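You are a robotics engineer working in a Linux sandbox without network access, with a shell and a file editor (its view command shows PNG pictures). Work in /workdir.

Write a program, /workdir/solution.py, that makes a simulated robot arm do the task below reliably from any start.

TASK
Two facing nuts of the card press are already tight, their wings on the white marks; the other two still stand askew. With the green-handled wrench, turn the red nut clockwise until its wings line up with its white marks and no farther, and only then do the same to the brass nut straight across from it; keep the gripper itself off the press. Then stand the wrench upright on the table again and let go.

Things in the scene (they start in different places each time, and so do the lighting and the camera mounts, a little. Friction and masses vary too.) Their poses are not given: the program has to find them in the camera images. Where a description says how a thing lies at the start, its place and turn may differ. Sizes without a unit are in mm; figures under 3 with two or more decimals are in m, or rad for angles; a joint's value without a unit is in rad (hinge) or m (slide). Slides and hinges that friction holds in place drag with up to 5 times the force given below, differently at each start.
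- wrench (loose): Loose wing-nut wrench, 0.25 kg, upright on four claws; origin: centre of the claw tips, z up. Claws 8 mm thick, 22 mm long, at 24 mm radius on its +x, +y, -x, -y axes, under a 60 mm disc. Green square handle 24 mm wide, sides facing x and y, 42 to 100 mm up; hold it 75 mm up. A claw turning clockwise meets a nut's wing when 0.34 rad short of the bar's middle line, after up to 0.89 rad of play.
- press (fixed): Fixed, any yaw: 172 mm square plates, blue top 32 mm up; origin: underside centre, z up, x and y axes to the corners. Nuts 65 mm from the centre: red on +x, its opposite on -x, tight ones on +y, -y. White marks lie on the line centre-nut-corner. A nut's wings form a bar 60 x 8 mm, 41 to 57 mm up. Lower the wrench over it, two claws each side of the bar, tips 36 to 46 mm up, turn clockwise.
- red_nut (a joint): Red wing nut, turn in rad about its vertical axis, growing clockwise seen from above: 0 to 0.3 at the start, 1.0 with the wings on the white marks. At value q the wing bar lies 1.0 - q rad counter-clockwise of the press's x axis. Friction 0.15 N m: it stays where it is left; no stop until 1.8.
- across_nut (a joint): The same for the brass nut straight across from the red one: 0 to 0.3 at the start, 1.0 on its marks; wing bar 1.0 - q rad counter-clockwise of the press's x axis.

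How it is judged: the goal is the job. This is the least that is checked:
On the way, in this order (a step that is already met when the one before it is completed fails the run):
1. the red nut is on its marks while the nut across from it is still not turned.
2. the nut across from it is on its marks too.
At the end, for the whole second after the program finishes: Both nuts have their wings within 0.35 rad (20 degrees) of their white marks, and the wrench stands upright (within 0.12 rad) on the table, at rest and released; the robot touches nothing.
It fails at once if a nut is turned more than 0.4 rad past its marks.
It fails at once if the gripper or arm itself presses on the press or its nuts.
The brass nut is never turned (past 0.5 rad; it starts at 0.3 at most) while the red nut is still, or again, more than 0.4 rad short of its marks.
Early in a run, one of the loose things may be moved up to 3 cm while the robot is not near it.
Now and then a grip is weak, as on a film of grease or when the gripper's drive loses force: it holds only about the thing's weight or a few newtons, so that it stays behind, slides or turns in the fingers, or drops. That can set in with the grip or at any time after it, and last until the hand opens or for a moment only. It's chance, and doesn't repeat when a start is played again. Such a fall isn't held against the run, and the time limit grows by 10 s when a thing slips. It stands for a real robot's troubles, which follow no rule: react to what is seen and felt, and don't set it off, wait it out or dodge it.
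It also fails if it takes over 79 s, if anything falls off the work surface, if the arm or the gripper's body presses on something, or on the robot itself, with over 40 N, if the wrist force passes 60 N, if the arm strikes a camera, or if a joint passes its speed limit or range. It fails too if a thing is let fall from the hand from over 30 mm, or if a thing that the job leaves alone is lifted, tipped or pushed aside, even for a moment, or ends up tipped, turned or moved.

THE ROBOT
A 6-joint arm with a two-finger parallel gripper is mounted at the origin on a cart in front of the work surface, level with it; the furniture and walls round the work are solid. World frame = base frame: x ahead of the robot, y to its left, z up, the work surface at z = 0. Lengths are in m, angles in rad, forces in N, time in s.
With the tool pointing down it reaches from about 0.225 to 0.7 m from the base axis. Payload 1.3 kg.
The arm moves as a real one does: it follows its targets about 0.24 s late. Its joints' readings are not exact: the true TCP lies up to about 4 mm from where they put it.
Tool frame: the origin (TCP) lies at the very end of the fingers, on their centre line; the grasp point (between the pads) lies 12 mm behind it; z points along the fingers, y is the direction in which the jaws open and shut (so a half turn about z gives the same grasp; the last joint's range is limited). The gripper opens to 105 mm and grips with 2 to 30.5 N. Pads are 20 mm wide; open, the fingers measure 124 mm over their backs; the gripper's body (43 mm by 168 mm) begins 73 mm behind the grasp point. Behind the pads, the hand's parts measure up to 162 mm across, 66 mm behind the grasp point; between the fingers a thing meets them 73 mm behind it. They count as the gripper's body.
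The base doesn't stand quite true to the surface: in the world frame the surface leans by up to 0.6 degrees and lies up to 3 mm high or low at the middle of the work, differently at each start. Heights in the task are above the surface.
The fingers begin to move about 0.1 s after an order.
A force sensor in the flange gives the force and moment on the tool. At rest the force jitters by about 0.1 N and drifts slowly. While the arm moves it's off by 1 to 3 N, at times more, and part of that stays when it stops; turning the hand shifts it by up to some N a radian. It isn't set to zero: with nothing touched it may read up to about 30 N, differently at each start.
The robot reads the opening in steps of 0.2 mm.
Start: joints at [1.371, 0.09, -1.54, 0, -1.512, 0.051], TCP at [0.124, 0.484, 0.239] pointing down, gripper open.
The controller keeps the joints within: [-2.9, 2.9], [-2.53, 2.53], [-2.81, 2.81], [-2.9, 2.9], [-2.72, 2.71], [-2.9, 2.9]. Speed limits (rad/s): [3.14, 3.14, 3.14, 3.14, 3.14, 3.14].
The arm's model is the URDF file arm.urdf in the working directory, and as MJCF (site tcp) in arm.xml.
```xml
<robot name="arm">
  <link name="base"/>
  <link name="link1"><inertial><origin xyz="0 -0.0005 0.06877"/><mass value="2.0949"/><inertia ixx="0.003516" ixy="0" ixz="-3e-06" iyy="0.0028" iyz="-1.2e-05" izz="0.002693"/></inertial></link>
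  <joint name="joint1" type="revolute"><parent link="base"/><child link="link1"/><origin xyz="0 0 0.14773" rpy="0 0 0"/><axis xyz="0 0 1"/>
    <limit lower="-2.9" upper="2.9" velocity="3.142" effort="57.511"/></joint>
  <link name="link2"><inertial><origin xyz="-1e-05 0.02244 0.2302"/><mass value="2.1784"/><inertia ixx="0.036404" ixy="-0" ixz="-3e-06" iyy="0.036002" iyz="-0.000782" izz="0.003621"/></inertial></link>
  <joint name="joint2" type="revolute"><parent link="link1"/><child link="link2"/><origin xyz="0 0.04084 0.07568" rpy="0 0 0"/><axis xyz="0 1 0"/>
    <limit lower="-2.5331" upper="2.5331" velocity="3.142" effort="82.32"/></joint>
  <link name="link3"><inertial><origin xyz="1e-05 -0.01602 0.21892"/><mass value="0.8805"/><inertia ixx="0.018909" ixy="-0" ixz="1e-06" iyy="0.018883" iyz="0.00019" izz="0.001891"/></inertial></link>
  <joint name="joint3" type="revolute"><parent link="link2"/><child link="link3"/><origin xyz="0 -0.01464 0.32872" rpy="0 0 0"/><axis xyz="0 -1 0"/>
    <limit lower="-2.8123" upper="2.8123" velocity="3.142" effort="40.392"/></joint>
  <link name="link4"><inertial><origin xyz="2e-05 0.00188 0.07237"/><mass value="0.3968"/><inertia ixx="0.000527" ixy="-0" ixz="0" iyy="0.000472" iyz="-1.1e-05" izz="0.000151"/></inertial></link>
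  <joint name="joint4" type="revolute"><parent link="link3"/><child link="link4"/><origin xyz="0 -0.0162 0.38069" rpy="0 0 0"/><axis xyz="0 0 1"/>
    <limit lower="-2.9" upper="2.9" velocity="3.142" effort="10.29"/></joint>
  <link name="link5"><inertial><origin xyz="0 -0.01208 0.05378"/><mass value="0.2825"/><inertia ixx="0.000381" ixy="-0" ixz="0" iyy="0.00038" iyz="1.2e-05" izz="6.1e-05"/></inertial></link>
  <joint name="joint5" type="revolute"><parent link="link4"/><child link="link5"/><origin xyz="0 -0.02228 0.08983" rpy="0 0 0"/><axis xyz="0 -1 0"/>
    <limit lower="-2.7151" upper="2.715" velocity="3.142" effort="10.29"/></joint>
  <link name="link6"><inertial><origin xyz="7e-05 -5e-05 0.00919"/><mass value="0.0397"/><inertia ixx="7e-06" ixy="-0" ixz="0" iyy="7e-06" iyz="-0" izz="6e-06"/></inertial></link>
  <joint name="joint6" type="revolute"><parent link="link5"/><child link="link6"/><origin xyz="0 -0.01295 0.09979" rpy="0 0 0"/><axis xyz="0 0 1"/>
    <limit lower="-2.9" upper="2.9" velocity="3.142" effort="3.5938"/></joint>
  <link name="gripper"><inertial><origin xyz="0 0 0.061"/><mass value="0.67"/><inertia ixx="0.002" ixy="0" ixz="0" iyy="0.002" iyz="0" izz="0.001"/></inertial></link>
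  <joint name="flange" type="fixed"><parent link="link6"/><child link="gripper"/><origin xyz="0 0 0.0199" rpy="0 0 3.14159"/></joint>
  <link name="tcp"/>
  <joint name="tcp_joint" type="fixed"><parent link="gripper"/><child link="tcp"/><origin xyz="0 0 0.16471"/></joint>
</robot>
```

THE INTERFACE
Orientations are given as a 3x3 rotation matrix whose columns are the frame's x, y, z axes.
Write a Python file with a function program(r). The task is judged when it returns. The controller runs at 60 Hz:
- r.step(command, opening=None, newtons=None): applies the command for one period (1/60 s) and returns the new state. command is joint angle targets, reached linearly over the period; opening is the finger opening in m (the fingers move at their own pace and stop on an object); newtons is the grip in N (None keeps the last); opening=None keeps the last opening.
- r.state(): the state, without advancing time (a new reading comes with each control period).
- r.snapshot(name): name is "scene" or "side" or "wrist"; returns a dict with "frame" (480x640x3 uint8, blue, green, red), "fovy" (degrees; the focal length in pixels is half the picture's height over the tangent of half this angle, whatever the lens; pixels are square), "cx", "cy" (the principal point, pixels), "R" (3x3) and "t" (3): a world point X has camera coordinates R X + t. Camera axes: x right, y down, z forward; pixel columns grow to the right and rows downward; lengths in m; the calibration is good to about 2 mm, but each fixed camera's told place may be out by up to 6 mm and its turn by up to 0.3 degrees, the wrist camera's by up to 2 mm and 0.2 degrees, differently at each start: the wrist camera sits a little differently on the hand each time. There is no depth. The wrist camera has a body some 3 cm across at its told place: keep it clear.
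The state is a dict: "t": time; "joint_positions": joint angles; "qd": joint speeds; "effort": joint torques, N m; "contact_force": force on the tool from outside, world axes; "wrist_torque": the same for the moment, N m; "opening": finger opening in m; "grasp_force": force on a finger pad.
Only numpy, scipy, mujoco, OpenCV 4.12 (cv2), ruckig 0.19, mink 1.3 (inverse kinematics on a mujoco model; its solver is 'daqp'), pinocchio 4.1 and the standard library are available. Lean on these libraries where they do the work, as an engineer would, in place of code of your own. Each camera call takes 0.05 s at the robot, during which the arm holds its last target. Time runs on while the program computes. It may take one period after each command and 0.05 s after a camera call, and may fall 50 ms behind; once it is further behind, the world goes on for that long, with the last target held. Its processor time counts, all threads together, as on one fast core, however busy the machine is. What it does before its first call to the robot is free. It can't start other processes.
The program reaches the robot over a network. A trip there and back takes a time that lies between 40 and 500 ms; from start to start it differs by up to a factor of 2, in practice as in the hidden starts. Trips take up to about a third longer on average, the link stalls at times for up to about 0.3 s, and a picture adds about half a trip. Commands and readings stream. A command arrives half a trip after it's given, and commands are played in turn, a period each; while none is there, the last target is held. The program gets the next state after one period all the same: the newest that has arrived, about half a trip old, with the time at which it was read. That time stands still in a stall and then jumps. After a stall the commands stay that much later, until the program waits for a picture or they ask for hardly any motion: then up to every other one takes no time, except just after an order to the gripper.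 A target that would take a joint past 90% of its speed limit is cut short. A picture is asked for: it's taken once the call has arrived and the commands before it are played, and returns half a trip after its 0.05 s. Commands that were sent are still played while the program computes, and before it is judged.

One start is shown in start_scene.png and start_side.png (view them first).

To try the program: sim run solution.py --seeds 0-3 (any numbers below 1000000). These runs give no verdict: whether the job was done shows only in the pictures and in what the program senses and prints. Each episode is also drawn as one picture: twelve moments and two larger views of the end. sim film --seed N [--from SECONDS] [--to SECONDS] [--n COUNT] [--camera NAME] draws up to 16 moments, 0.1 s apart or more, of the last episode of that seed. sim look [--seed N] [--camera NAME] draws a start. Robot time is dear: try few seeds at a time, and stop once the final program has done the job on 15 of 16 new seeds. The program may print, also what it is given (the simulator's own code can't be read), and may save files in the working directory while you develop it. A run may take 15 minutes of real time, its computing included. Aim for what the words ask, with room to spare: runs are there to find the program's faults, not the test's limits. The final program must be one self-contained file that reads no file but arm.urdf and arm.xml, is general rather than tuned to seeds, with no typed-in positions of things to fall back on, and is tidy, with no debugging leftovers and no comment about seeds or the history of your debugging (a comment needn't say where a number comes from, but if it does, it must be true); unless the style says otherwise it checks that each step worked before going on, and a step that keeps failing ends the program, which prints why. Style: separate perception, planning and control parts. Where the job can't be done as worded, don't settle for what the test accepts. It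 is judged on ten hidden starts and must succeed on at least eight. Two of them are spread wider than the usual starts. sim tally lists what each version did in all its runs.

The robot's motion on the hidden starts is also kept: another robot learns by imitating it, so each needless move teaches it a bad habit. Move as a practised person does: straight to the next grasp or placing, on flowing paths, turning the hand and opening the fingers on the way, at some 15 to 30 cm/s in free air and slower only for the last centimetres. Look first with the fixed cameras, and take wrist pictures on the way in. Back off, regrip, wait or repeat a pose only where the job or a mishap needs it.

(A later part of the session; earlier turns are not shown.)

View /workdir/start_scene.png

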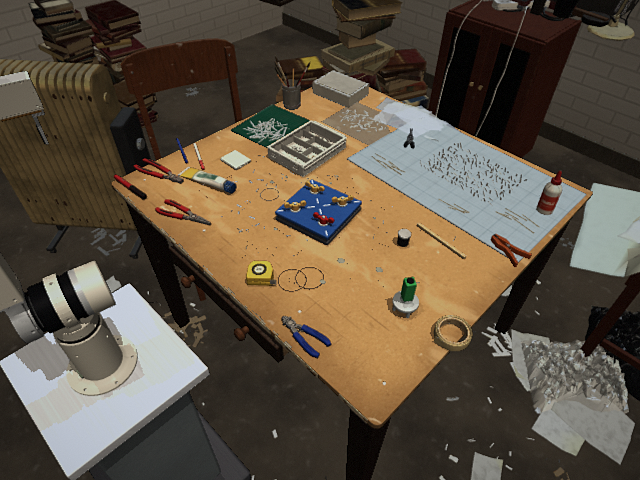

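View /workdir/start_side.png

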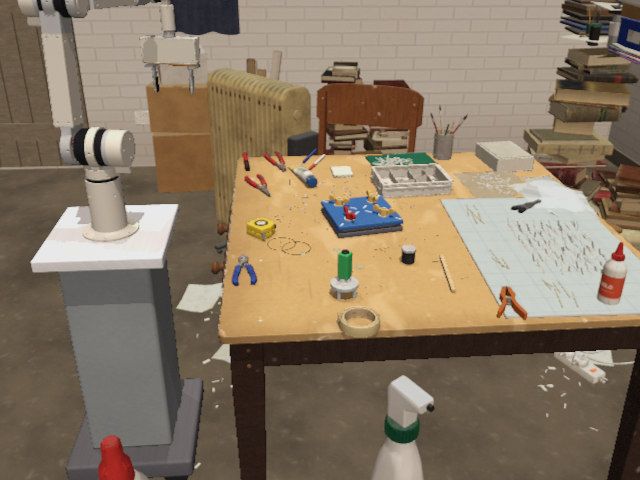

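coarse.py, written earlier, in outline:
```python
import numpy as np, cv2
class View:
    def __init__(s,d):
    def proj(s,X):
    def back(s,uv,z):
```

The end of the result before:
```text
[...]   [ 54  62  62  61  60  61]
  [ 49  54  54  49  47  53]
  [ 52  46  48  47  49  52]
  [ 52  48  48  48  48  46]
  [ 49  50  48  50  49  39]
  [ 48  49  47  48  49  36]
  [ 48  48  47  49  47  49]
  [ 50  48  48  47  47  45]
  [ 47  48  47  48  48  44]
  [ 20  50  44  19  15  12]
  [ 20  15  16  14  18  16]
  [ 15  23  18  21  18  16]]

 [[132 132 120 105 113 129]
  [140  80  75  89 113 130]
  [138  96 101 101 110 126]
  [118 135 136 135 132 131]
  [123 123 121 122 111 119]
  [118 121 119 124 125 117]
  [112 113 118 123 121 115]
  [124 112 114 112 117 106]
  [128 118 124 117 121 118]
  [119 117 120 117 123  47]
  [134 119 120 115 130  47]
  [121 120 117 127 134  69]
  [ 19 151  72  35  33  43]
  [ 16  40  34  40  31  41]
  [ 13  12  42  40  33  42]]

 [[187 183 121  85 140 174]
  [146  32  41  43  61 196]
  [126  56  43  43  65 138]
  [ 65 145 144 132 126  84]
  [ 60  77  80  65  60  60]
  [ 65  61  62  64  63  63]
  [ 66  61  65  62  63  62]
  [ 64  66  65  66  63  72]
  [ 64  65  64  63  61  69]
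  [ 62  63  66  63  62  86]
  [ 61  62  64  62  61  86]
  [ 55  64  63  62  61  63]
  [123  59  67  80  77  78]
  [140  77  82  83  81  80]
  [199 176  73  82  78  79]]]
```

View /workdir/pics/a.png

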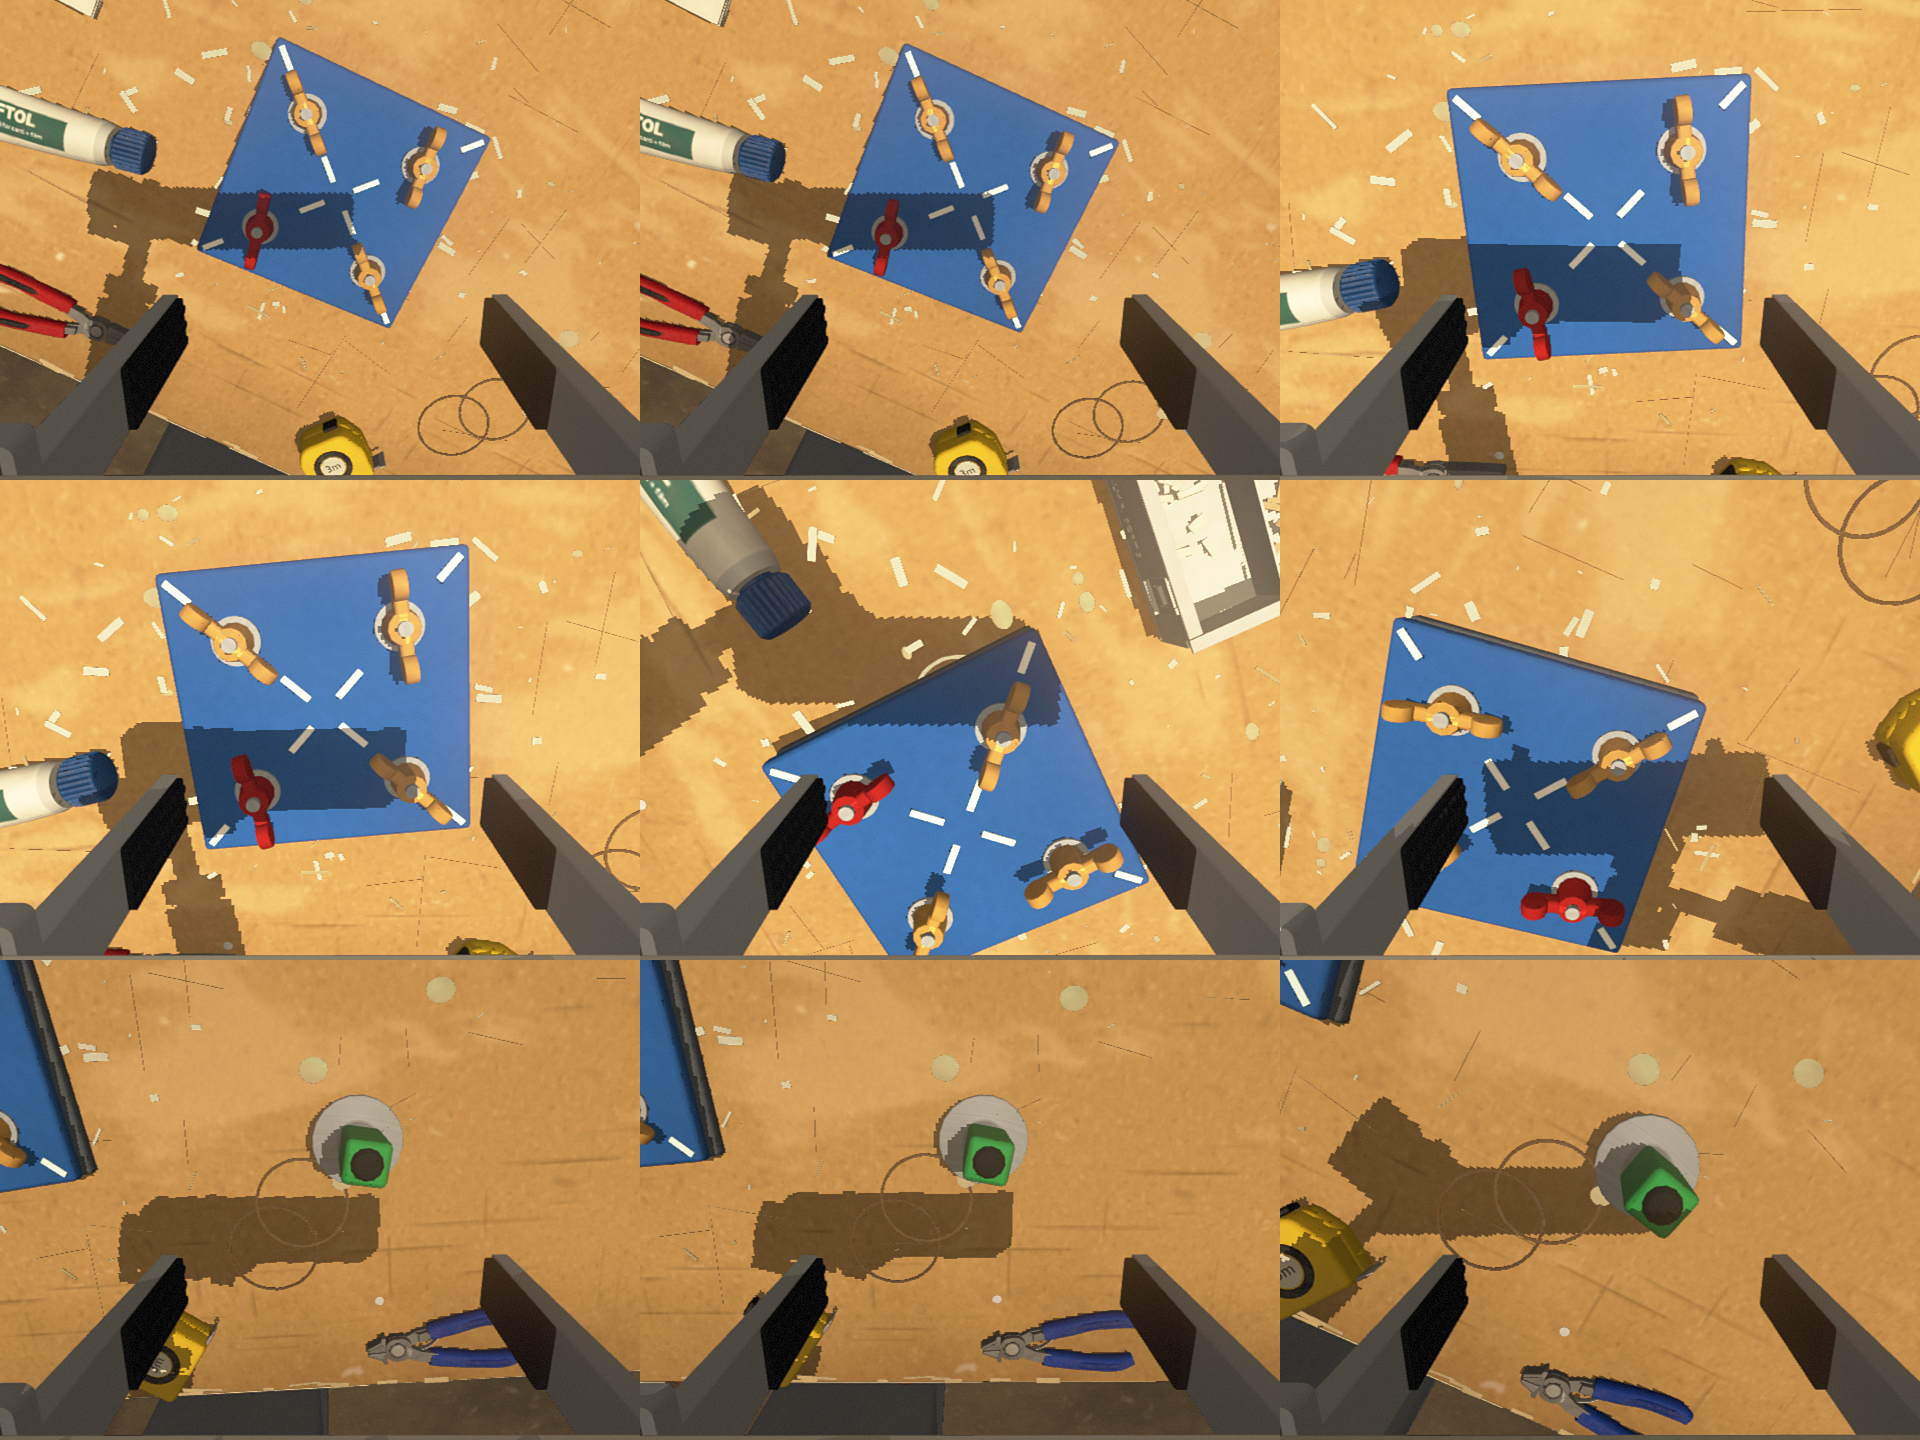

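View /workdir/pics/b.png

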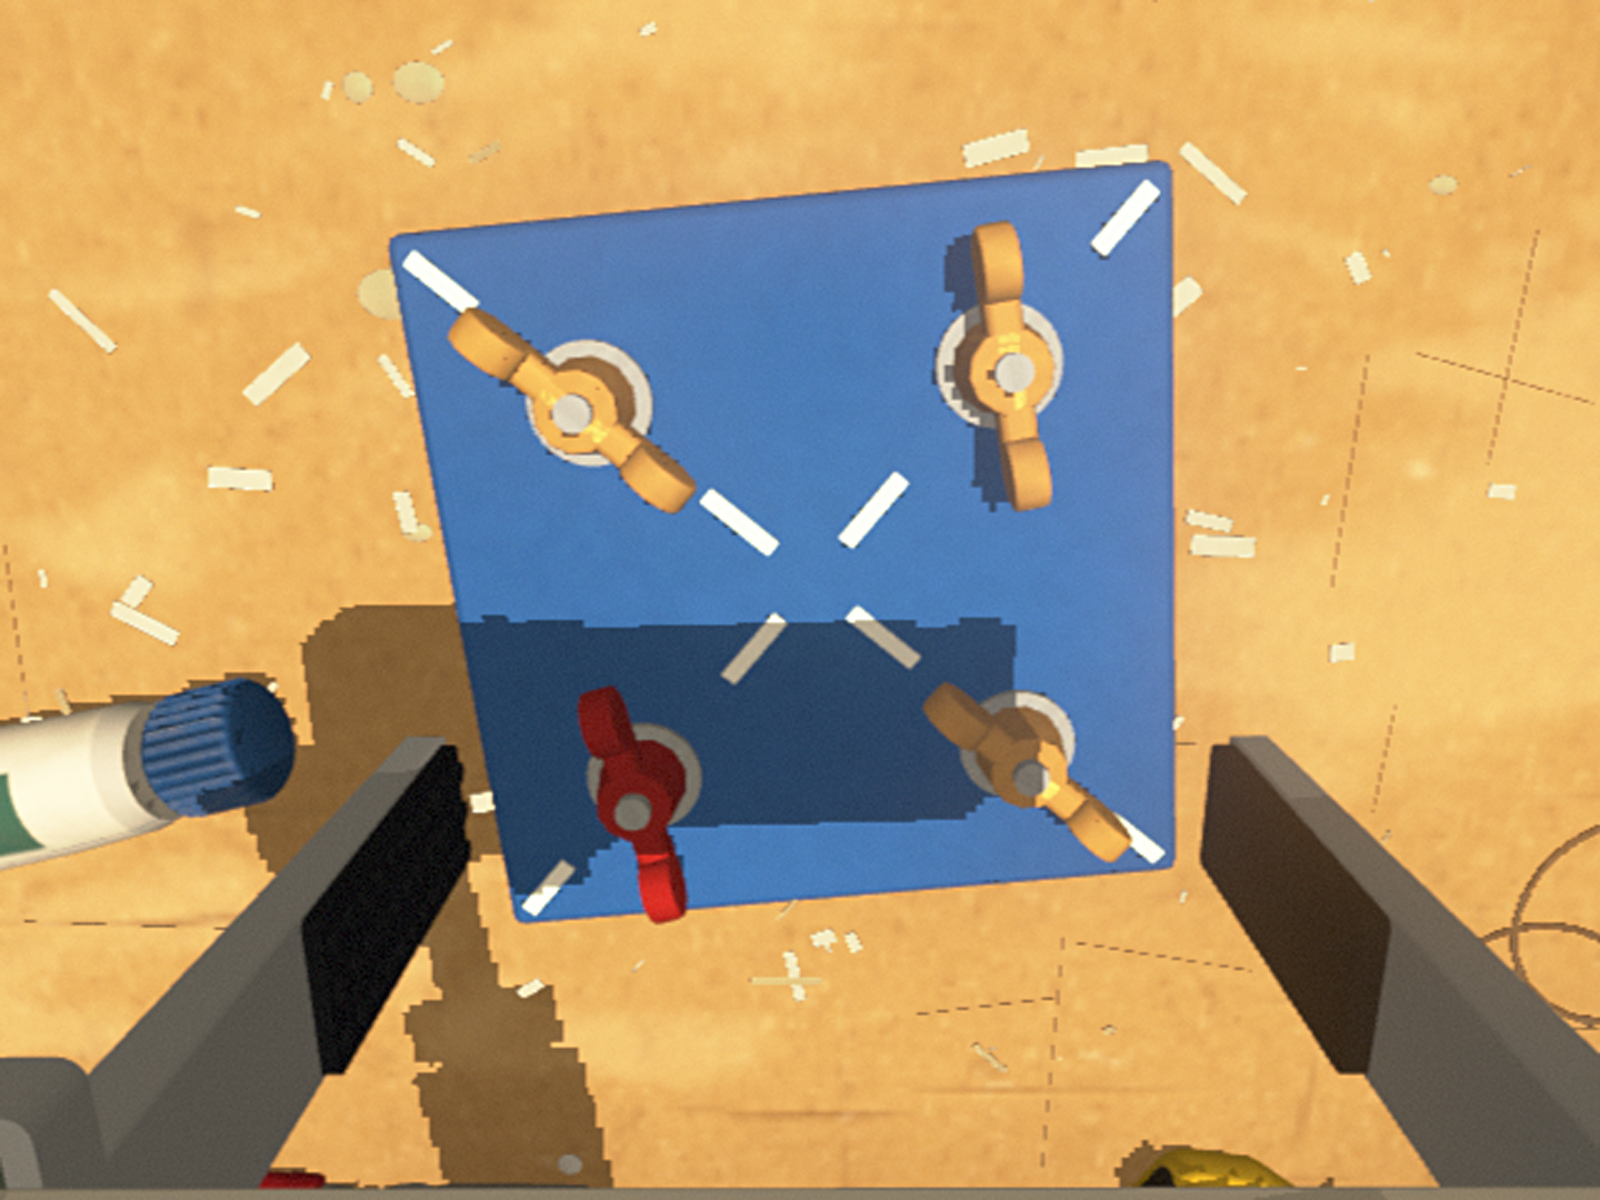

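```bash
cd /workdir; cat > v3.py <<'E'
import pickle,cv2,numpy as np,mujoco
from coarse import *
from scipy.optimize import least_squares
from scipy.spatial.transform import Rotation as Ro
from scipy.ndimage import map_coordinates as mc
np.set_printoptions(precision=4,suppress=True,linewidth=160)
log,pics=pickle.load(open('data/e6.pk','rb'))
p,W=coarse(View(pics[0][1]),View(pics[1][1]))
outs=[]
for k in range(2,8):
    v=View(pics[k][1]); im=v.img.astype(np.float32); B=(im[...,0]-im[...,2])
    x=np.array([p[1],p[2],0,0,0,p[3],0.])
    s=np.linspace(-.078,.078,40);P=[];N=[]
    for a in np.pi/4+np.arange(4)*np.pi/2:
        n=np.array([np.cos(a),np.sin(a),0]);t=np.array([-n[1],n[0],0]);P+=[n*.086+t*u+[0,0,.031] for u in s];N+=[n]*40
    P=np.array(P);N=np.array(N)
    def pr(x,P):
        uv=v.proj(Ro.from_euler('xyz',x[3:6]).apply(P)+x[:3]);d=(uv-v.c)/v.f;return v.c+v.f*d*(1+x[6]*(d**2).sum(1,keepdims=True))
    for R in(25,8,4):
        uv=pr(x,P);n=pr(x,P+N*.001)-uv;t=pr(x,P+np.cross(N,[0,0,.001]))-uv;t/=np.linalg.norm(t,axis=1,keepdims=True);n-=t*(n*t).sum(1,keepdims=True);n/=np.linalg.norm(n,axis=1,keepdims=True)
        o=np.arange(-R,R+.1,.25);S=uv[:,None]+o[None,:,None]*n[:,None];g=mc(B,[S[...,1],S[...,0]],order=1);dg=g[:,:-4]-g[:,4:];j=dg.argmax(1);ok=dg.max(1)>20
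        E=uv+o[j+2][:,None]*n
        f=lambda x:np.r_[((pr(x,P)-E)*n).sum(1)[ok],x[6]*(1e3 if R>4 else 1),x[3:5]*(1e3 if R>4 else 10)]
        r=least_squares(f,x,loss='cauchy',f_scale=.5,x_scale=[.001]*3+[.01]*4);x=r.x
    print(k,x,ok.sum(),np.median(abs(r.fun)))
    g=np.stack(np.meshgrid(np.arange(-125,125,.25),np.arange(-125,125,.25)),-1).reshape(-1,2)*.001
    uv=pr(x,np.c_[g,np.full(len(g),.032)]).astype(np.float32).reshape(1000,1000,2);o=cv2.remap(v.img,uv,None,cv2.INTER_LINEAR)
    h=cv2.cvtColor(o,cv2.COLOR_BGR2HSV);n,l,st,c=cv2.connectedComponentsWithStats((h[...,1]<70).astype(np.uint8))
    for i in range(1,n):
        cc=c[i]/4-125
        if 600<st[i,4]<2000 and abs(cc).min()<3 and abs(cc).max()<115: print('   ',cc,st[i,2:4]/4)
m=mujoco.MjModel.from_xml_path('arm.xml');d=mujoco.MjData(m)
for i in list(range(0,len(log),12)):
    P,q,s=log[i];d.qpos[:]=s['joint_positions'];mujoco.mj_kinematics(m,d);print(i,round(s['t'],3),P,(d.site_xpos[0]-P[:3])*1000,s['contact_force']-log[0][2]['contact_force'],s['wrist_torque']-log[0][2]['wrist_torque'])
print([(p[3],round(p[2]['t'],3)) for p in pics])
E
python v3.py
```

```text
2 [ 0.58    0.1072 -0.0004  0.0052 -0.0032  0.8778 -0.0011] 160 0.1736749693234878
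    [  -0.4749 -106.3427] [ 5.75 18.75]
    [ -0.4869 -22.0284] [ 5.25 21.25]
    [-74.003    0.8938] [9.   8.25]
    [65.2271  1.0593] [7.75 8.5 ]
    [-22.6377   0.1089] [21.5  5.5]
    [21.7048  0.1289] [21.   5.5]
    [-0.428  22.2908] [ 5.25 21.5 ]
    [ -0.4464 106.4261] [ 5.25 18.75]
3 [ 0.58    0.1071 -0.0003  0.0046 -0.0052  0.8779 -0.001 ] 160 0.19249519258887277
    [  -0.3898 -106.293 ] [ 5.75 18.75]
    [ -0.4042 -22.0211] [ 5.25 21.25]
    [-74.058    1.6353] [9.25 8.5 ]
    [-22.6075   0.1612] [21.5  5.5]
    [21.7177  0.1533] [21.25  5.25]
    [65.1635  1.7258] [8.  8.5]
    [-0.3916 22.3007] [ 5.25 21.5 ]
    [ -0.3837 106.5527] [ 5.5 18.5]
4 [ 0.5801  0.1071 -0.0004  0.0068 -0.0006  0.8778  0.0047] 157 0.22834736772034264
    [  -0.4762 -106.2965] [ 5.5 18.5]
    [ -0.4389 -21.7809] [ 5.   21.25]
    [-22.6423   0.4116] [21.    5.25]
    [21.8342  0.4839] [21.    5.25]
    [-0.3884 22.7727] [ 5.   21.25]
    [ -0.346  106.8361] [ 5.5 18.5]
5 [ 0.5802  0.1071 -0.0002  0.0086 -0.0005  0.8775 -0.0017] 158 0.23093143980998293
    [  -0.4766 -106.274 ] [ 5.75 18.5 ]
    [ -0.4509 -21.641 ] [ 5.25 21.  ]
    [-22.6308   0.5199] [21.    5.25]
    [21.8932  0.5556] [21.  5.]
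    [-0.3778 22.7882] [ 5.   21.25]
    [ -0.3258 106.8034] [ 5.25 18.25]
6 [ 0.5791  0.1088  0.005  -0.033  -0.0055  0.8812 -0.0643] 138 0.21501723089283853
    [ -0.6557 -24.292 ] [ 5.25 20.75]
    [-23.144   -2.6835] [21.5  5. ]
    [-1.3334 19.0891] [ 5.5  20.75]
7 [ 0.5827  0.1021  0.0003  0.0042 -0.0018  0.8775 -0.0003] 119 0.1704445165989095
0 0.283 [0.1239 0.4837 0.2372 1.32  ] [-0.0007 -0.0005 -0.0039] [0. 0. 0.] [0. 0. 0.]
12 0.483 [0.1265 0.4815 0.2371 1.3153] [-2.5885  2.1726  0.0914] [-0.0815 -0.0948 -0.114 ] [0.0012 0.013  0.0026]
24 0.683 [0.14   0.4701 0.2366 1.2909] [-15.2874  12.9467   1.0543] [-0.0097  0.7836 -0.4373] [ 0.0031  0.014  -0.0024]
36 0.883 [0.1693 0.4455 0.2355 1.238 ] [-35.4636  29.8366   1.4035] [-1.0155  0.7932 -0.2643] [0.0186 0.0239 0.0094]
48 1.083 [0.2147 0.4072 0.2338 1.1559] [-58.2582  49.5854   2.266 ] [-1.5788  0.6315  0.3674] [ 0.0218  0.0341 -0.002 ]
60 1.283 [0.2733 0.358  0.2315 1.0502] [-78.8501  67.9716   3.2014] [-1.1347  0.6956  0.3325] [ 0.0299  0.0375 -0.0082]
72 1.467 [0.3395 0.3022 0.229  0.9305] [-97.7446  85.1658   4.0615] [-1.2297  0.7746 -0.8977] [ 0.0272  0.041  -0.0291]
84 1.683 [0.407  0.2454 0.2265 0.8087] [-102.0455   89.3997    4.5996] [-2.8733 -0.3412 -0.2833] [ 0.0296  0.0464 -0.0366]
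96 1.883 [0.4687 0.1934 0.2241 0.6971] [-105.3422   89.9739    5.1757] [-3.8688  0.1496  1.2333] [ 0.0286  0.0564 -0.0601]
108 2.083 [0.519  0.1511 0.2222 0.6063] [-92.8645  79.7184   5.4422] [-2.7295  0.2004 -0.0677] [ 0.0313  0.054  -0.0587]
120 2.275 [0.5538 0.1218 0.2209 0.5434] [-72.7972  62.8441   5.1834] [-3.0626 -0.666   0.7854] [ 0.0444  0.0491 -0.0724]
132 2.483 [0.5723 0.1062 0.2202 0.51  ] [-44.9343  37.9037   4.1562] [-4.3943 -0.8017 -0.5938] [ 0.0513  0.0562 -0.0807]
144 2.683 [0.5777 0.1017 0.22   0.5003] [-21.3491  16.683    2.9061] [-4.9907 -1.5892  0.4023] [ 0.0453  0.056  -0.0844]
156 3.067 [0.5779 0.1016 0.22   0.5   ] [-1.8877  1.3609  0.3267] [-5.935  -0.9625  0.2375] [ 0.0693  0.0748 -0.0856]
168 3.267 [0.5779 0.1016 0.22   0.5   ] [-0.5131  0.5106  0.0744] [-5.638  -0.7423 -0.1505] [ 0.0683  0.0751 -0.0836]
180 3.467 [0.5779 0.1016 0.22   0.5   ] [-0.1512  0.217   0.0176] [-5.6347 -0.8385  0.1297] [ 0.0686  0.0831 -0.0838]
192 3.817 [0.5779 0.1016 0.2194 0.496 ] [-0.0211  0.0528  0.6254] [-5.217  -0.8021 -0.2818] [ 0.0701  0.0801 -0.0842]
204 4.017 [0.5779 0.1016 0.2105 0.4406] [-0.0146  0.0336  9.4422] [-5.8343 -0.6107 -0.1395] [ 0.0691  0.0836 -0.0773]
216 4.217 [0.5779 0.1016 0.1903 0.3143] [ 1.5085  0.3683 26.6699] [-5.8544 -1.4599  0.5179] [ 0.0691  0.0771 -0.0925]
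228 4.417 [0.5779 0.1016 0.1658 0.1611] [ 1.2829  0.3168 35.6413] [-5.9053 -1.3516  0.9368] [ 0.0746  0.0877 -0.0942]
240 4.617 [0.5779 0.1016 0.1472 0.0447] [ 1.297   0.3202 32.4001] [-6.7334 -0.6114  0.514 ] [ 0.1013  0.0852 -0.1053]
252 4.817 [0.5779 0.1016 0.1402 0.0015] [ 1.0931  0.2746 18.4748] [-7.8045  0.1029 -0.0204] [ 0.1134  0.0891 -0.097 ]
264 5.175 [0.5779 0.1016 0.14   0.    ] [0.5497 0.1541 2.3548] [-8.4749  0.2423  0.495 ] [ 0.1255  0.081  -0.0938]
276 5.375 [0.5779 0.1016 0.14   0.    ] [0.2533 0.0395 0.7409] [-8.4844  0.2301  0.0764] [ 0.1278  0.0855 -0.0939]
288 5.575 [0.5779 0.1016 0.14   0.    ] [0.1033 0.0078 0.2487] [-8.499   0.1671  0.5132] [ 0.123   0.0785 -0.0968]
300 5.925 [0.5781 0.102  0.1398 0.0095] [-0.2182 -0.4862  0.1945] [-8.6051  0.3048  0.3631] [ 0.1285  0.0809 -0.0987]
312 6.125 [0.5814 0.1087 0.1376 0.1424] [-3.5734 -7.1415  2.0454] [-8.3189  0.4706  0.3976] [ 0.1246  0.0804 -0.1061]
324 6.325 [0.589  0.1239 0.1326 0.4457] [-10.9488 -20.5785   3.3278] [-8.3505 -0.4568 -0.1665] [ 0.0923  0.0976 -0.1118]
336 6.525 [0.5982 0.1422 0.1264 0.8133] [-14.4125 -28.1736   5.8758] [-6.4329 -1.6895  0.1705] [ 0.0741  0.0881 -0.1141]
348 6.725 [0.6052 0.1562 0.1218 1.0927] [-13.041  -25.9215   5.1308] [-4.8466 -2.6866  0.7612] [ 0.0458  0.066  -0.0901]
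360 6.925 [0.6078 0.1614 0.1201 1.1964] [ -7.5451 -15.5447   1.5271] [-3.2466 -0.7769 -0.115 ] [ 0.0304  0.0369 -0.0533]
372 7.125 [0.6079 0.1616 0.12   1.2   ] [-2.9577 -6.4519 -1.709 ] [-1.6204 -0.3295  0.6749] [ 0.0147  0.0145 -0.0363]
384 7.325 [0.6079 0.1616 0.12   1.2   ] [-1.3679 -3.1004 -2.1445] [-1.1172 -1.0243  0.0518] [-0.001   0.0146 -0.0248]
396 7.525 [0.6079 0.1616 0.12   1.2   ] [-0.309  -1.0026 -0.6049] [-1.2668 -0.5502 -0.4334] [-0.0033  0.0237 -0.0134]
408 7.883 [0.6077 0.1614 0.12   1.1956] [ 0.0762  0.1495 -0.0755] [-0.7971 -0.7871 -0.0818] [ 0.0035  0.0103 -0.0235]
420 8.083 [0.606  0.1579 0.12   1.1259] [ 1.8331  3.6667 -0.0452] [-0.6614 -0.8208  0.0851] [ 0.0004  0.0115 -0.0161]
432 8.283 [0.6011 0.1481 0.12   0.93  ] [ 6.2044 13.1593 -0.692 ] [-1.5029 -0.3452  0.0943] [ 0.0103  0.0244 -0.0238]
444 8.483 [0.593  0.1318 0.12   0.6042] [10.5439 23.0503 -2.2911] [-1.1287 -0.029  -0.6685] [ 0.0266  0.0221 -0.0327]
456 8.683 [0.5825 0.1109 0.12   0.1866] [14.6458 30.889  -2.1958] [-3.1525 -0.4614 -0.7928] [ 0.0391  0.053  -0.06  ]
468 8.883 [ 0.5714  0.0886  0.12   -0.2601] [16.8362 34.7745 -2.0584] [-6.0451 -1.1713 -0.3173] [ 0.079   0.0759 -0.0888]
480 9.083 [ 0.5612  0.0683  0.12   -0.6663] [16.5345 33.6965 -1.8819] [-8.1499  0.3485 -0.2039] [ 0.1336  0.0866 -0.0899]
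492 9.283 [ 0.5536  0.053   0.12   -0.9722] [13.7973 27.9329 -1.7204] [-9.5568  3.4082  0.4577] [ 0.1844  0.067  -0.0682]
504 9.483 [ 0.5492  0.0443  0.12   -1.1454] [ 9.3851 19.028  -1.597 ] [-10.9363   5.7277  -0.2822] [ 0.2221  0.0478 -0.0344]
516 9.683 [ 0.5479  0.0417  0.12   -1.1984] [ 4.7509  9.804  -1.512 ] [-10.4899   6.6827   0.0266] [ 0.231   0.0229 -0.005 ]
528 9.883 [ 0.5479  0.0416  0.12   -1.2   ] [ 1.8822  4.1288 -1.46  ] [-10.5624   7.6572   0.0069] [0.2503 0.0117 0.0119]
540 10.083 [ 0.5479  0.0416  0.12   -1.2   ] [ 0.6653  1.6349 -0.8847] [-9.9137  7.9394  0.1615] [ 0.2504 -0.0006  0.0121]
552 10.283 [ 0.5479  0.0416  0.12   -1.2   ] [ 0.2023  0.4523 -0.1806] [-10.1319   7.9218  -0.3313] [0.2499 0.0031 0.0218]
564 10.642 [ 0.5476  0.0407  0.1203 -1.195 ] [ 0.2586  0.8783 -0.2347] [-10.2868   7.9371  -0.1295] [0.2556 0.0057 0.0136]
576 10.842 [ 0.544   0.0275  0.124  -1.1198] [ 3.6976 13.4691 -3.8661] [-10.4868   8.375   -0.1097] [0.2643 0.0002 0.0213]
588 11.042 [ 0.5349 -0.0061  0.1336 -0.9281] [ 11.1871  39.3177 -11.3335] [-11.2545   7.604    0.1169] [ 0.2792 -0.0042  0.0035]
600 11.242 [ 0.5217 -0.0548  0.1475 -0.6499] [ 18.12    63.9286 -18.4426] [-10.818    8.2179  -0.1098] [ 0.2679  0.0193 -0.0132]
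612 11.442 [ 0.5078 -0.1059  0.1621 -0.3581] [ 21.526   74.1957 -21.3348] [-11.0285   4.343   -0.7536] [ 0.2245  0.0554 -0.0296]
624 11.642 [ 0.497  -0.1457  0.1734 -0.1314] [ 19.5249  65.0817 -18.6421] [-10.5215   2.518    0.0195] [ 0.1879  0.0687 -0.0656]
636 11.842 [ 0.4916 -0.1655  0.1791 -0.0181] [ 10.5291  41.2664 -14.4435] [-9.8904  1.2422  0.9643] [ 0.1483  0.1031 -0.0861]
648 12.2 [ 0.4907 -0.1687  0.18    0.    ] [-0.2963  5.2701 -4.3821] [-8.5439  1.1457 -0.0715] [ 0.1143  0.1025 -0.0948]
660 12.4 [ 0.4907 -0.1687  0.18    0.    ] [-0.6859  1.3419 -1.9216] [-8.346   0.2423  0.0046] [ 0.1251  0.0977 -0.0944]
672 12.6 [ 0.4907 -0.1687  0.18    0.    ] [-0.1832  0.4221 -0.5446] [-8.5678  0.6682  0.1226] [ 0.1307  0.0924 -0.0865]
684 12.958 [ 0.4907 -0.1687  0.18    0.    ] [-0.0131  0.0453 -0.0242] [-8.5323  0.674  -0.1021] [ 0.1195  0.0962 -0.0982]
696 13.158 [ 0.4907 -0.1687  0.1764  0.0358] [-0.0056 -0.0001  3.5909] [-8.8485  0.5521 -0.1855] [ 0.1341  0.0961 -0.0988]
708 13.358 [ 0.4907 -0.1687  0.1627  0.1733] [ 0.7964 -0.2483 17.3535] [-8.2834  0.3796 -0.0965] [ 0.1243  0.0938 -0.1018]
720 13.558 [ 0.4907 -0.1687  0.1445  0.3555] [ 2.2813 -0.6815 30.3794] [-8.0045 -0.4036  1.0093] [ 0.1143  0.096  -0.1034]
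732 13.758 [ 0.4907 -0.1687  0.1323  0.477 ] [ 2.431  -0.7241 27.5194] [-6.5575 -0.7375  0.6225] [ 0.0989  0.0997 -0.096 ]
744 13.95 [ 0.4907 -0.1687  0.13    0.5   ] [ 2.3313 -0.6939 15.8044] [-6.4326 -0.738   0.2775] [ 0.0754  0.0836 -0.0985]
756 14.158 [ 0.4907 -0.1687  0.13    0.5   ] [ 2.2071 -0.6593  7.9645] [-5.2931 -0.7623  1.014 ] [ 0.0606  0.081  -0.0892]
768 14.358 [ 0.4907 -0.1687  0.13    0.5   ] [ 0.8102 -0.2543  2.6181] [-5.7648 -1.2018  0.462 ] [ 0.0651  0.0812 -0.09  ]
[(0, 0.117), (0, 0.267), (150, 2.95), (186, 3.7), (258, 5.058), (294, 5.808), (402, 7.767), (558, 10.525), (648, 12.183), (684, 12.942), (780, 14.692)]
```

```bash
cd /workdir; cat > v4.py <<'E'
import pickle,cv2,numpy as np,mujoco,glob
from coarse import *
np.set_printoptions(precision=2,suppress=True,linewidth=160)
log,pics=pickle.load(open('data/e6.pk','rb'))
a=pics[-1][1]['frame'][140:290,290:440];b=pics[-2][1]['frame'][110:260,270:420]
t=np.hstack([cv2.resize(x,None,fx=5,fy=5,interpolation=cv2.INTER_CUBIC) for x in(a,b)])
r=[]
for f in sorted(glob.glob('data/p*.pk')):
    D=pickle.load(open(f,'rb'));w=D['wrist']['frame'];r.append(np.vstack([cv2.resize(w[280:330,150:200],None,fx=5,fy=5),cv2.resize(w[280:330,470:520],None,fx=5,fy=5)]))
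cv2.imwrite('pics/a.png',np.vstack([t,np.hstack(r)]))
m=mujoco.MjModel.from_xml_path('arm.xml');d=mujoco.MjData(m)
for i in list(range(0,len(log),30)):
    P,q,s=log[i];d.qpos[:]=s['joint_positions'];mujoco.mj_kinematics(m,d);R=d.site_xmat[0].reshape(3,3);print(i,P,R.T@s['contact_force'],R.T@s['wrist_torque'],s['joint_positions'])
E
python v4.py
```

View /workdir/pics/a.png

```text
0 [0.12 0.48 0.24 1.32] [-13.64   6.06   6.69] [-0.   -0.18  0.16] [ 1.37  0.09 -1.54  0.   -1.51  0.05]
30 [0.15 0.46 0.24 1.27] [-13.06   5.36   7.02] [ 0.02 -0.17  0.15] [ 1.36  0.08 -1.55  0.   -1.51  0.05]
60 [0.27 0.36 0.23 1.05] [-12.56   6.41   6.32] [ 0.02 -0.16  0.17] [ 1.2  -0.01 -1.65  0.   -1.5   0.  ]
90 [0.44 0.22 0.23 0.75] [-12.81   7.67   6.23] [-0.01 -0.19  0.21] [ 0.8  -0.05 -1.7   0.   -1.49 -0.14]
120 [0.55 0.12 0.22 0.54] [-10.08  11.68   5.83] [-0.05 -0.15  0.23] [ 0.42  0.14 -1.52  0.   -1.48 -0.26]
150 [0.58 0.1  0.22 0.5 ] [-10.97  12.01   6.45] [-0.04 -0.15  0.24] [ 0.22  0.35 -1.28  0.   -1.51 -0.28]
180 [0.58 0.1  0.22 0.5 ] [-10.24  12.15   6.52] [-0.03 -0.16  0.24] [ 0.22  0.36 -1.27  0.   -1.51 -0.28]
210 [0.58 0.1  0.2  0.38] [-10.06  12.3    6.33] [-0.04 -0.16  0.25] [ 0.22  0.36 -1.27  0.   -1.51 -0.27]
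240 [0.58 0.1  0.15 0.04] [-7.74 13.93  6.11] [-0.04 -0.14  0.26] [ 0.22  0.38 -1.33  0.   -1.43 -0.02]
270 [0.58 0.1  0.14 0.  ] [-5.56 14.25  6.  ] [-0.04 -0.13  0.25] [ 0.22  0.4  -1.39  0.   -1.35  0.21]
300 [0.58 0.1  0.14 0.01] [-6.12 14.43  6.29] [-0.05 -0.12  0.26] [ 0.22  0.4  -1.39 -0.   -1.35  0.22]
330 [0.59 0.13 0.13 0.63] [-6.79 13.85  6.18] [-0.06 -0.15  0.27] [ 0.23  0.42 -1.38 -0.   -1.35  0.05]
360 [0.61 0.16 0.12 1.2 ] [-12.91   8.61   6.79] [-0.02 -0.16  0.21] [ 0.28  0.51 -1.29 -0.   -1.35 -0.66]
390 [0.61 0.16 0.12 1.2 ] [-14.04   6.96   7.  ] [-0.01 -0.18  0.18] [ 0.3   0.54 -1.25 -0.   -1.35 -0.89]
420 [0.61 0.16 0.12 1.13] [-13.83   7.36   6.57] [-0.01 -0.18  0.17] [ 0.3   0.54 -1.25 -0.   -1.35 -0.9 ]
450 [0.59 0.12 0.12 0.4 ] [-11.29   9.17   7.14] [-0.02 -0.16  0.21] [ 0.28  0.51 -1.29 -0.   -1.34 -0.62]
480 [ 0.56  0.07  0.12 -0.67] [-5.19 14.55  6.89] [-0.04 -0.13  0.25] [ 0.22  0.42 -1.42 -0.   -1.31  0.25]
510 [ 0.55  0.04  0.12 -1.18] [ 0.98 11.66  5.95] [-0.03 -0.09  0.18] [ 0.15  0.33 -1.52 -0.   -1.29  1.08]
540 [ 0.55  0.04  0.12 -1.2 ] [3.52 9.42 6.51] [-0.01 -0.09  0.15] [ 0.12  0.31 -1.55 -0.   -1.29  1.31]
570 [ 0.55  0.04  0.12 -1.17] [3.39 9.42 6.71] [-0.01 -0.09  0.13] [ 0.12  0.3  -1.56 -0.   -1.28  1.32]
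600 [ 0.52 -0.05  0.15 -0.65] [ 1.09 10.53  6.75] [-0.   -0.11  0.17] [ 0.06  0.26 -1.58 -0.   -1.3   1.07]
630 [ 0.49 -0.16  0.18 -0.06] [-1.72 14.64  6.04] [-0.06 -0.11  0.23] [-0.15  0.18 -1.61 -0.   -1.35  0.22]
660 [ 0.49 -0.17  0.18  0.  ] [-5.74 14.54  6.65] [-0.05 -0.14  0.25] [-0.28  0.17 -1.58 -0.   -1.39 -0.27]
690 [ 0.49 -0.17  0.18  0.01] [-6.37 14.2   6.77] [-0.05 -0.15  0.26] [-0.28  0.17 -1.58 -0.   -1.39 -0.28]
720 [ 0.49 -0.17  0.14  0.36] [-7.28 14.38  5.63] [-0.05 -0.14  0.26] [-0.28  0.17 -1.59 -0.   -1.37 -0.4 ]
750 [ 0.49 -0.17  0.13  0.5 ] [-9.66 12.81  6.58] [-0.04 -0.15  0.24] [-0.28  0.19 -1.64 -0.   -1.3  -0.73]
```

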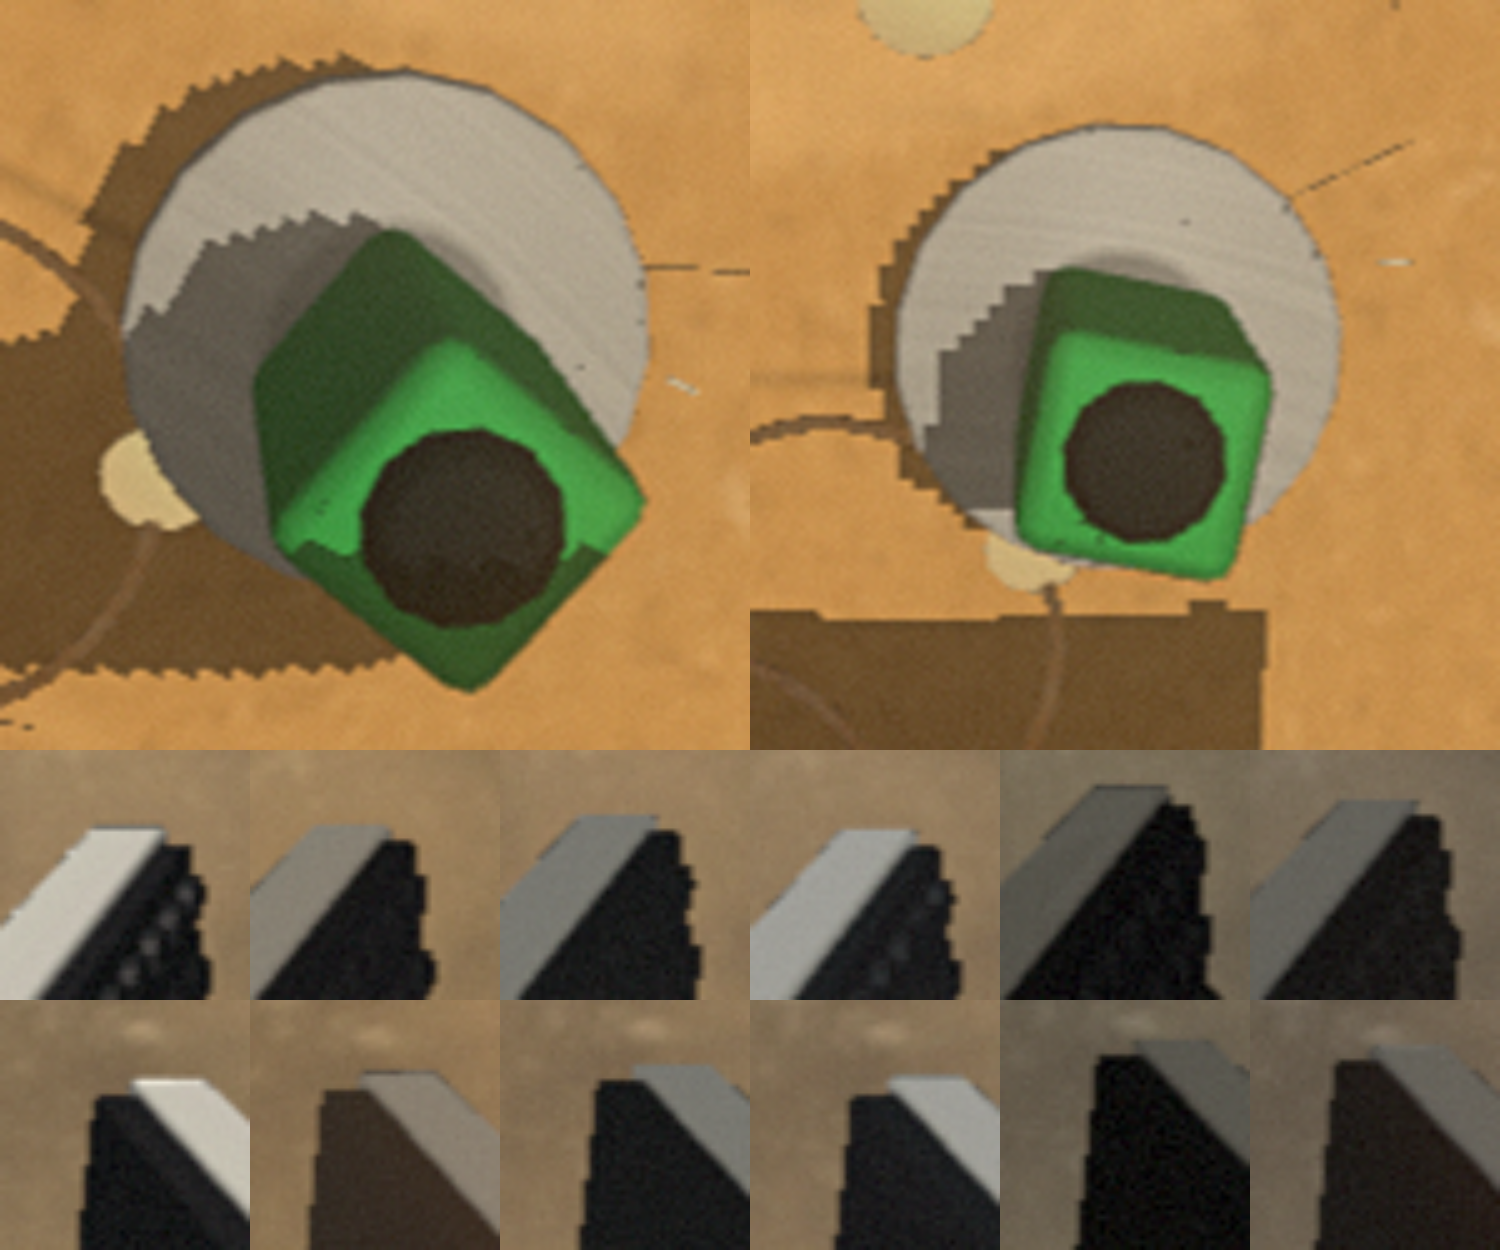

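```bash
cd /workdir; mkdir -p src; cat > src/a_head.py <<'E'
"""Tighten two wing nuts of a card press with a four-claw wrench, then put the wrench back.

Parts: geometry, perception (pictures to poses), planning (poses to hand targets),
control (hand targets to joint commands) and the job that strings them together.
"""
from collections import deque, namedtuple
from functools import cached_property
from itertools import product

import cv2
import mink
import mujoco
import numpy as np
import ruckig
from scipy.optimize import least_squares
from scipy.spatial.transform import Rotation

cv2.setNumThreads(1)

# ======================================================================== geometry

QUARTER = np.pi / 2

PLATE_HALF, PLATE_TOP = 0.086, 0.032
NUT_RADIUS, WING_HEIGHT = 0.065, 0.049
RED, BRASS = "red", "brass"
NUT_SIDE = {RED: 1.0, BRASS: -1.0}      # sign of the nut's place on the press's x axis
CLAW_LEAD = 0.34                        # a pushing claw trails the bar's middle line by this
ENGAGED_TIPS = 0.041                    # height of the claw tips while turning

HANDLE_WIDTH, HANDLE_LOW, HANDLE_TOP = 0.024, 0.042, 0.100
DISC_RADIUS = 0.030
HOLD_HEIGHT = 0.075
PAD_SETBACK = 0.012                     # grasp point behind the TCP


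class Failure(Exception):
    """A step that did not work and cannot be tried again."""


def wrap(angle, period=2 * np.pi):
    return (angle + period / 2) % period - period / 2


def frame(position=(0, 0, 0), yaw=0.0, pitch=0.0):
    T = np.eye(4)
    T[:3, :3] = Rotation.from_euler("ZY", [yaw, pitch]).as_matrix()
    T[:3, 3] = position
    return T


def apply(T, points):
    return np.asarray(points) @ T[:3, :3].T + T[:3, 3]


def yaw_of(T):
    return np.arctan2(-T[0, 1], T[1, 1])


def tilt_of(T):
    return np.arccos(np.clip(T[2, 2], -1, 1))


def box(x, y, z):
    return np.array(list(product(x, y, z)), float)


def cylinder(radius, heights, centre=(0, 0), sides=24):
    turns = np.arange(sides) * 2 * np.pi / sides
    return np.array([(centre[0] + radius * np.cos(a), centre[1] + radius * np.sin(a), z)
                     for a in turns for z in heights])


def rounded_bar(half, low, high, radius):
    """Surface points of an upright square bar with rounded edges."""
    ball = np.array([d for d in product((-1, 0, 1), repeat=3) if any(d)], float)
    ball *= radius / np.linalg.norm(ball, axis=1, keepdims=True)
    inner = (radius - half, half - radius)
    return (box(inner, inner, (low + radius, high - radius))[:, None] + ball).reshape(-1, 3)


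E
cat > src/d_control.py <<'E'
# ========================================================================= control

PERIOD = 1 / 60
FLIP = np.diag([1.0, -1.0, -1.0, 1.0])   # between the tool frame and the hand frame


class Stroke:
    """A straight, jerk-limited change of the hand's pose. Overlapping strokes add up to a curve."""

    def __init__(self, change, speed, spin):
        self.change, self.clock = change, 0.0
        length = max(np.linalg.norm(change[:3]), 1e-4)
        angle = max(np.abs(change[3:]).max(), 1e-4)
        request = ruckig.InputParameter(1)
        request.current_position, request.target_position = [0.0], [1.0]
        request.max_velocity = [min(speed / length, spin / angle)]
        request.max_acceleration = [min(0.8 / length, 5.0 / angle)]
        request.max_jerk = [min(5.0 / length, 30.0 / angle)]
        self.profile = ruckig.Trajectory(1)
        ruckig.Ruckig(1).calculate(request, self.profile)

    @property
    def time_left(self):
        return self.profile.duration - self.clock

    def rest(self):
        return self.change * (1.0 - self.profile.at_time(min(self.clock, self.profile.duration))[0][0])


class Arm:
    """Streams joint targets for hand poses (x, y, z, yaw, pitch) and keeps the latest readings.

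    The hand frame sits at the TCP with z up the fingers, x toward the wrist camera's side and
    y along the jaws' travel.
    """

    def __init__(self, robot):
        self.model = mujoco.MjModel.from_xml_path("arm.xml")
        self.data = mujoco.MjData(self.model)
        self.ik = mink.Configuration(self.model)
        self.ik_task = mink.FrameTask("tcp", "site", position_cost=1.0, orientation_cost=0.3)
        self.ik_limits = [mink.ConfigurationLimit(self.model, min_distance_from_limits=0.03)]
        self.robot = robot
        self.state = robot.state()
        self.history = deque([self.state], maxlen=12)
        self.ik.update(self.state["joint_positions"])
        hand = self.hand()
        self.goal = np.r_[hand[:3, 3], yaw_of(hand), 0.0]
        self.target = self.goal.copy()
        self.strokes = []
        self.jaws = (None, None)

    def hand(self):
        """The hand frame according to the joint readings."""
        self.data.qpos[:] = self.state["joint_positions"]
        mujoco.mj_kinematics(self.model, self.data)
        T = np.eye(4)
        T[:3, :3] = self.data.site("tcp").xmat.reshape(3, 3)
        T[:3, 3] = self.data.site("tcp").xpos
        return T @ FLIP

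    def felt(self, key, count=4):
        return np.mean([state[key] for state in list(self.history)[-count:]], axis=0)

    def step(self):
        for stroke in self.strokes:
            stroke.clock += PERIOD
        self.strokes = [stroke for stroke in self.strokes if stroke.time_left > 0]
        self.target = self.goal - sum(stroke.rest() for stroke in self.strokes)
        self.ik_task.set_target(mink.SE3.from_matrix(frame(self.target[:3], *self.target[3:]) @ FLIP))
        for _ in range(2):
            change = mink.solve_ik(self.ik, [self.ik_task], 1.0, "daqp", damping=1e-6,
                                   limits=self.ik_limits)
            self.ik.integrate_inplace(change, 1.0)
        self.state = self.robot.step(self.ik.q, *self.jaws)
        self.jaws = (None, None)
        self.history.append(self.state)

    def start(self, pose, speed=0.28, spin=1.6):
        """Begin a stroke to the pose, on top of those still under way."""
        pose = np.array(pose, float)
        self.strokes.append(Stroke(pose - self.goal, speed, spin))
        self.goal = pose

    def play(self, overlap=0.0, alarm=None):
        """Run until at most `overlap` seconds of motion are left. False if the alarm halted it."""
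        while any(stroke.time_left > overlap for stroke in self.strokes):
            self.step()
            if alarm and alarm():
                self.halt()
                return False
        return True

    def move(self, pose, speed=0.28, spin=1.6, overlap=0.0, alarm=None):
        self.start(pose, speed, spin)
        return self.play(overlap, alarm)

    def halt(self):
        self.strokes, self.goal = [], self.target.copy()

    def wait(self, done, timeout):
        for _ in range(round(timeout / PERIOD)):
            if done():
                return True
            self.step()
        return done()

    def order_jaws(self, opening, newtons=None):
        self.jaws = (opening, newtons)

    def snapshot(self, camera):
        shot = self.robot.snapshot(camera)
        self.state = self.robot.state()
        return shot


E
cat > rec.py <<'E'
import pickle,os,numpy as np,time
class Rec:
    def __init__(s,r): s.r=r;s.log=[];s.pics=[];s.notes=[]
    def state(s): return s.r.state()
    def step(s,q,o=None,n=None):
        st=s.r.step(q,o,n);s.log.append((np.array(q),o,st));return st
    def snapshot(s,n):
        d=s.r.snapshot(n);s.pics.append((n,d,s.r.state(),len(s.log)));return d
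    def save(s,tag):
        f='data/%s_%d_%d.pk'%(tag,time.time()%1e6,os.getpid());pickle.dump((s.log,s.pics),open(f,'wb'));print('saved',f)
E
cat src/a_head.py src/d_control.py > probe3.py; cat >> probe3.py <<'E'
import sys;sys.path.insert(0,'/workdir')
from coarse import coarse,View
from rec import Rec
def program(r):
    r=Rec(r);a=Arm(r)
    p,W=coarse(View(a.snapshot('scene')),View(a.snapshot('side')));x,y=p[1:3]
    W=lambda T:a.wait(lambda:False,T)
    a.move([x,y,.13,1.5,0]);W(1);a.snapshot('wrist')
    for yaw in(0.5,-.5,-1.5):
        a.move([x,y,.13,yaw,0]);W(.8);a.snapshot('wrist')
    a.order_jaws(.07)
    a.move([.4907,-.1687,.16,0,0]);W(.8);v=View(a.snapshot('wrist'))
    m=cv2.inRange(v.hsv,(45,100,110),(80,255,255));vv,u=np.nonzero(m);P=v.back(np.c_[u,vv],.0995)
    P=P[np.linalg.norm(P[:,:2]-[.49,-.17],axis=1)<.06]
    (wx,wy),wh,an=cv2.minAreaRect(P[:,:2].astype(np.float32));yaw=wrap(np.radians(an),QUARTER);print(wx,wy,wh,yaw)
    a.move([wx,wy,.13,yaw,0]);W(.4);a.snapshot('wrist');a.move([wx,wy,.063,yaw,0],.12);W(.7);a.snapshot('wrist')
    a.order_jaws(0,30.5);W(1.2);a.snapshot('wrist')
    a.move([wx,wy,.15,yaw,0]);W(.6);a.snapshot('wrist')
    for k,dy in((0,0),(2,1.57),(1,1.57)):
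        an=p[3]+k*QUARTER
        a.move([x+.065*np.cos(an),y+.065*np.sin(an),.143,wrap(p[3],QUARTER)+dy,0]);W(.4);a.snapshot('wrist')
    a.snapshot('side');a.snapshot('scene')
    a.move([wx,wy,.143,yaw,0]);a.move([wx,wy,.075,yaw,0]);a.move([wx,wy,.059,yaw,0],.02);W(.6);a.order_jaws(.07);W(.8);a.move([wx,wy,.143,yaw,0])
    r.save('x')
E
sim run probe3.py --seeds 1
```

```text
seed 1: ran (31.8 s)
  peaks (forces smoothed over 0.04 s; joint_speed as a share of its limit): {'wrist_N': 9.05, 'joint_speed': 0.63}
  printed:
    0.516674280166626 -0.1758420318365097 (0.023004891350865364, 0.02320944517850876) -0.1845275024543911
    saved data/x_214435_1224.pk
seed 1 drawn, picture: /workdir/pics/film_9_1.png
1 run
```

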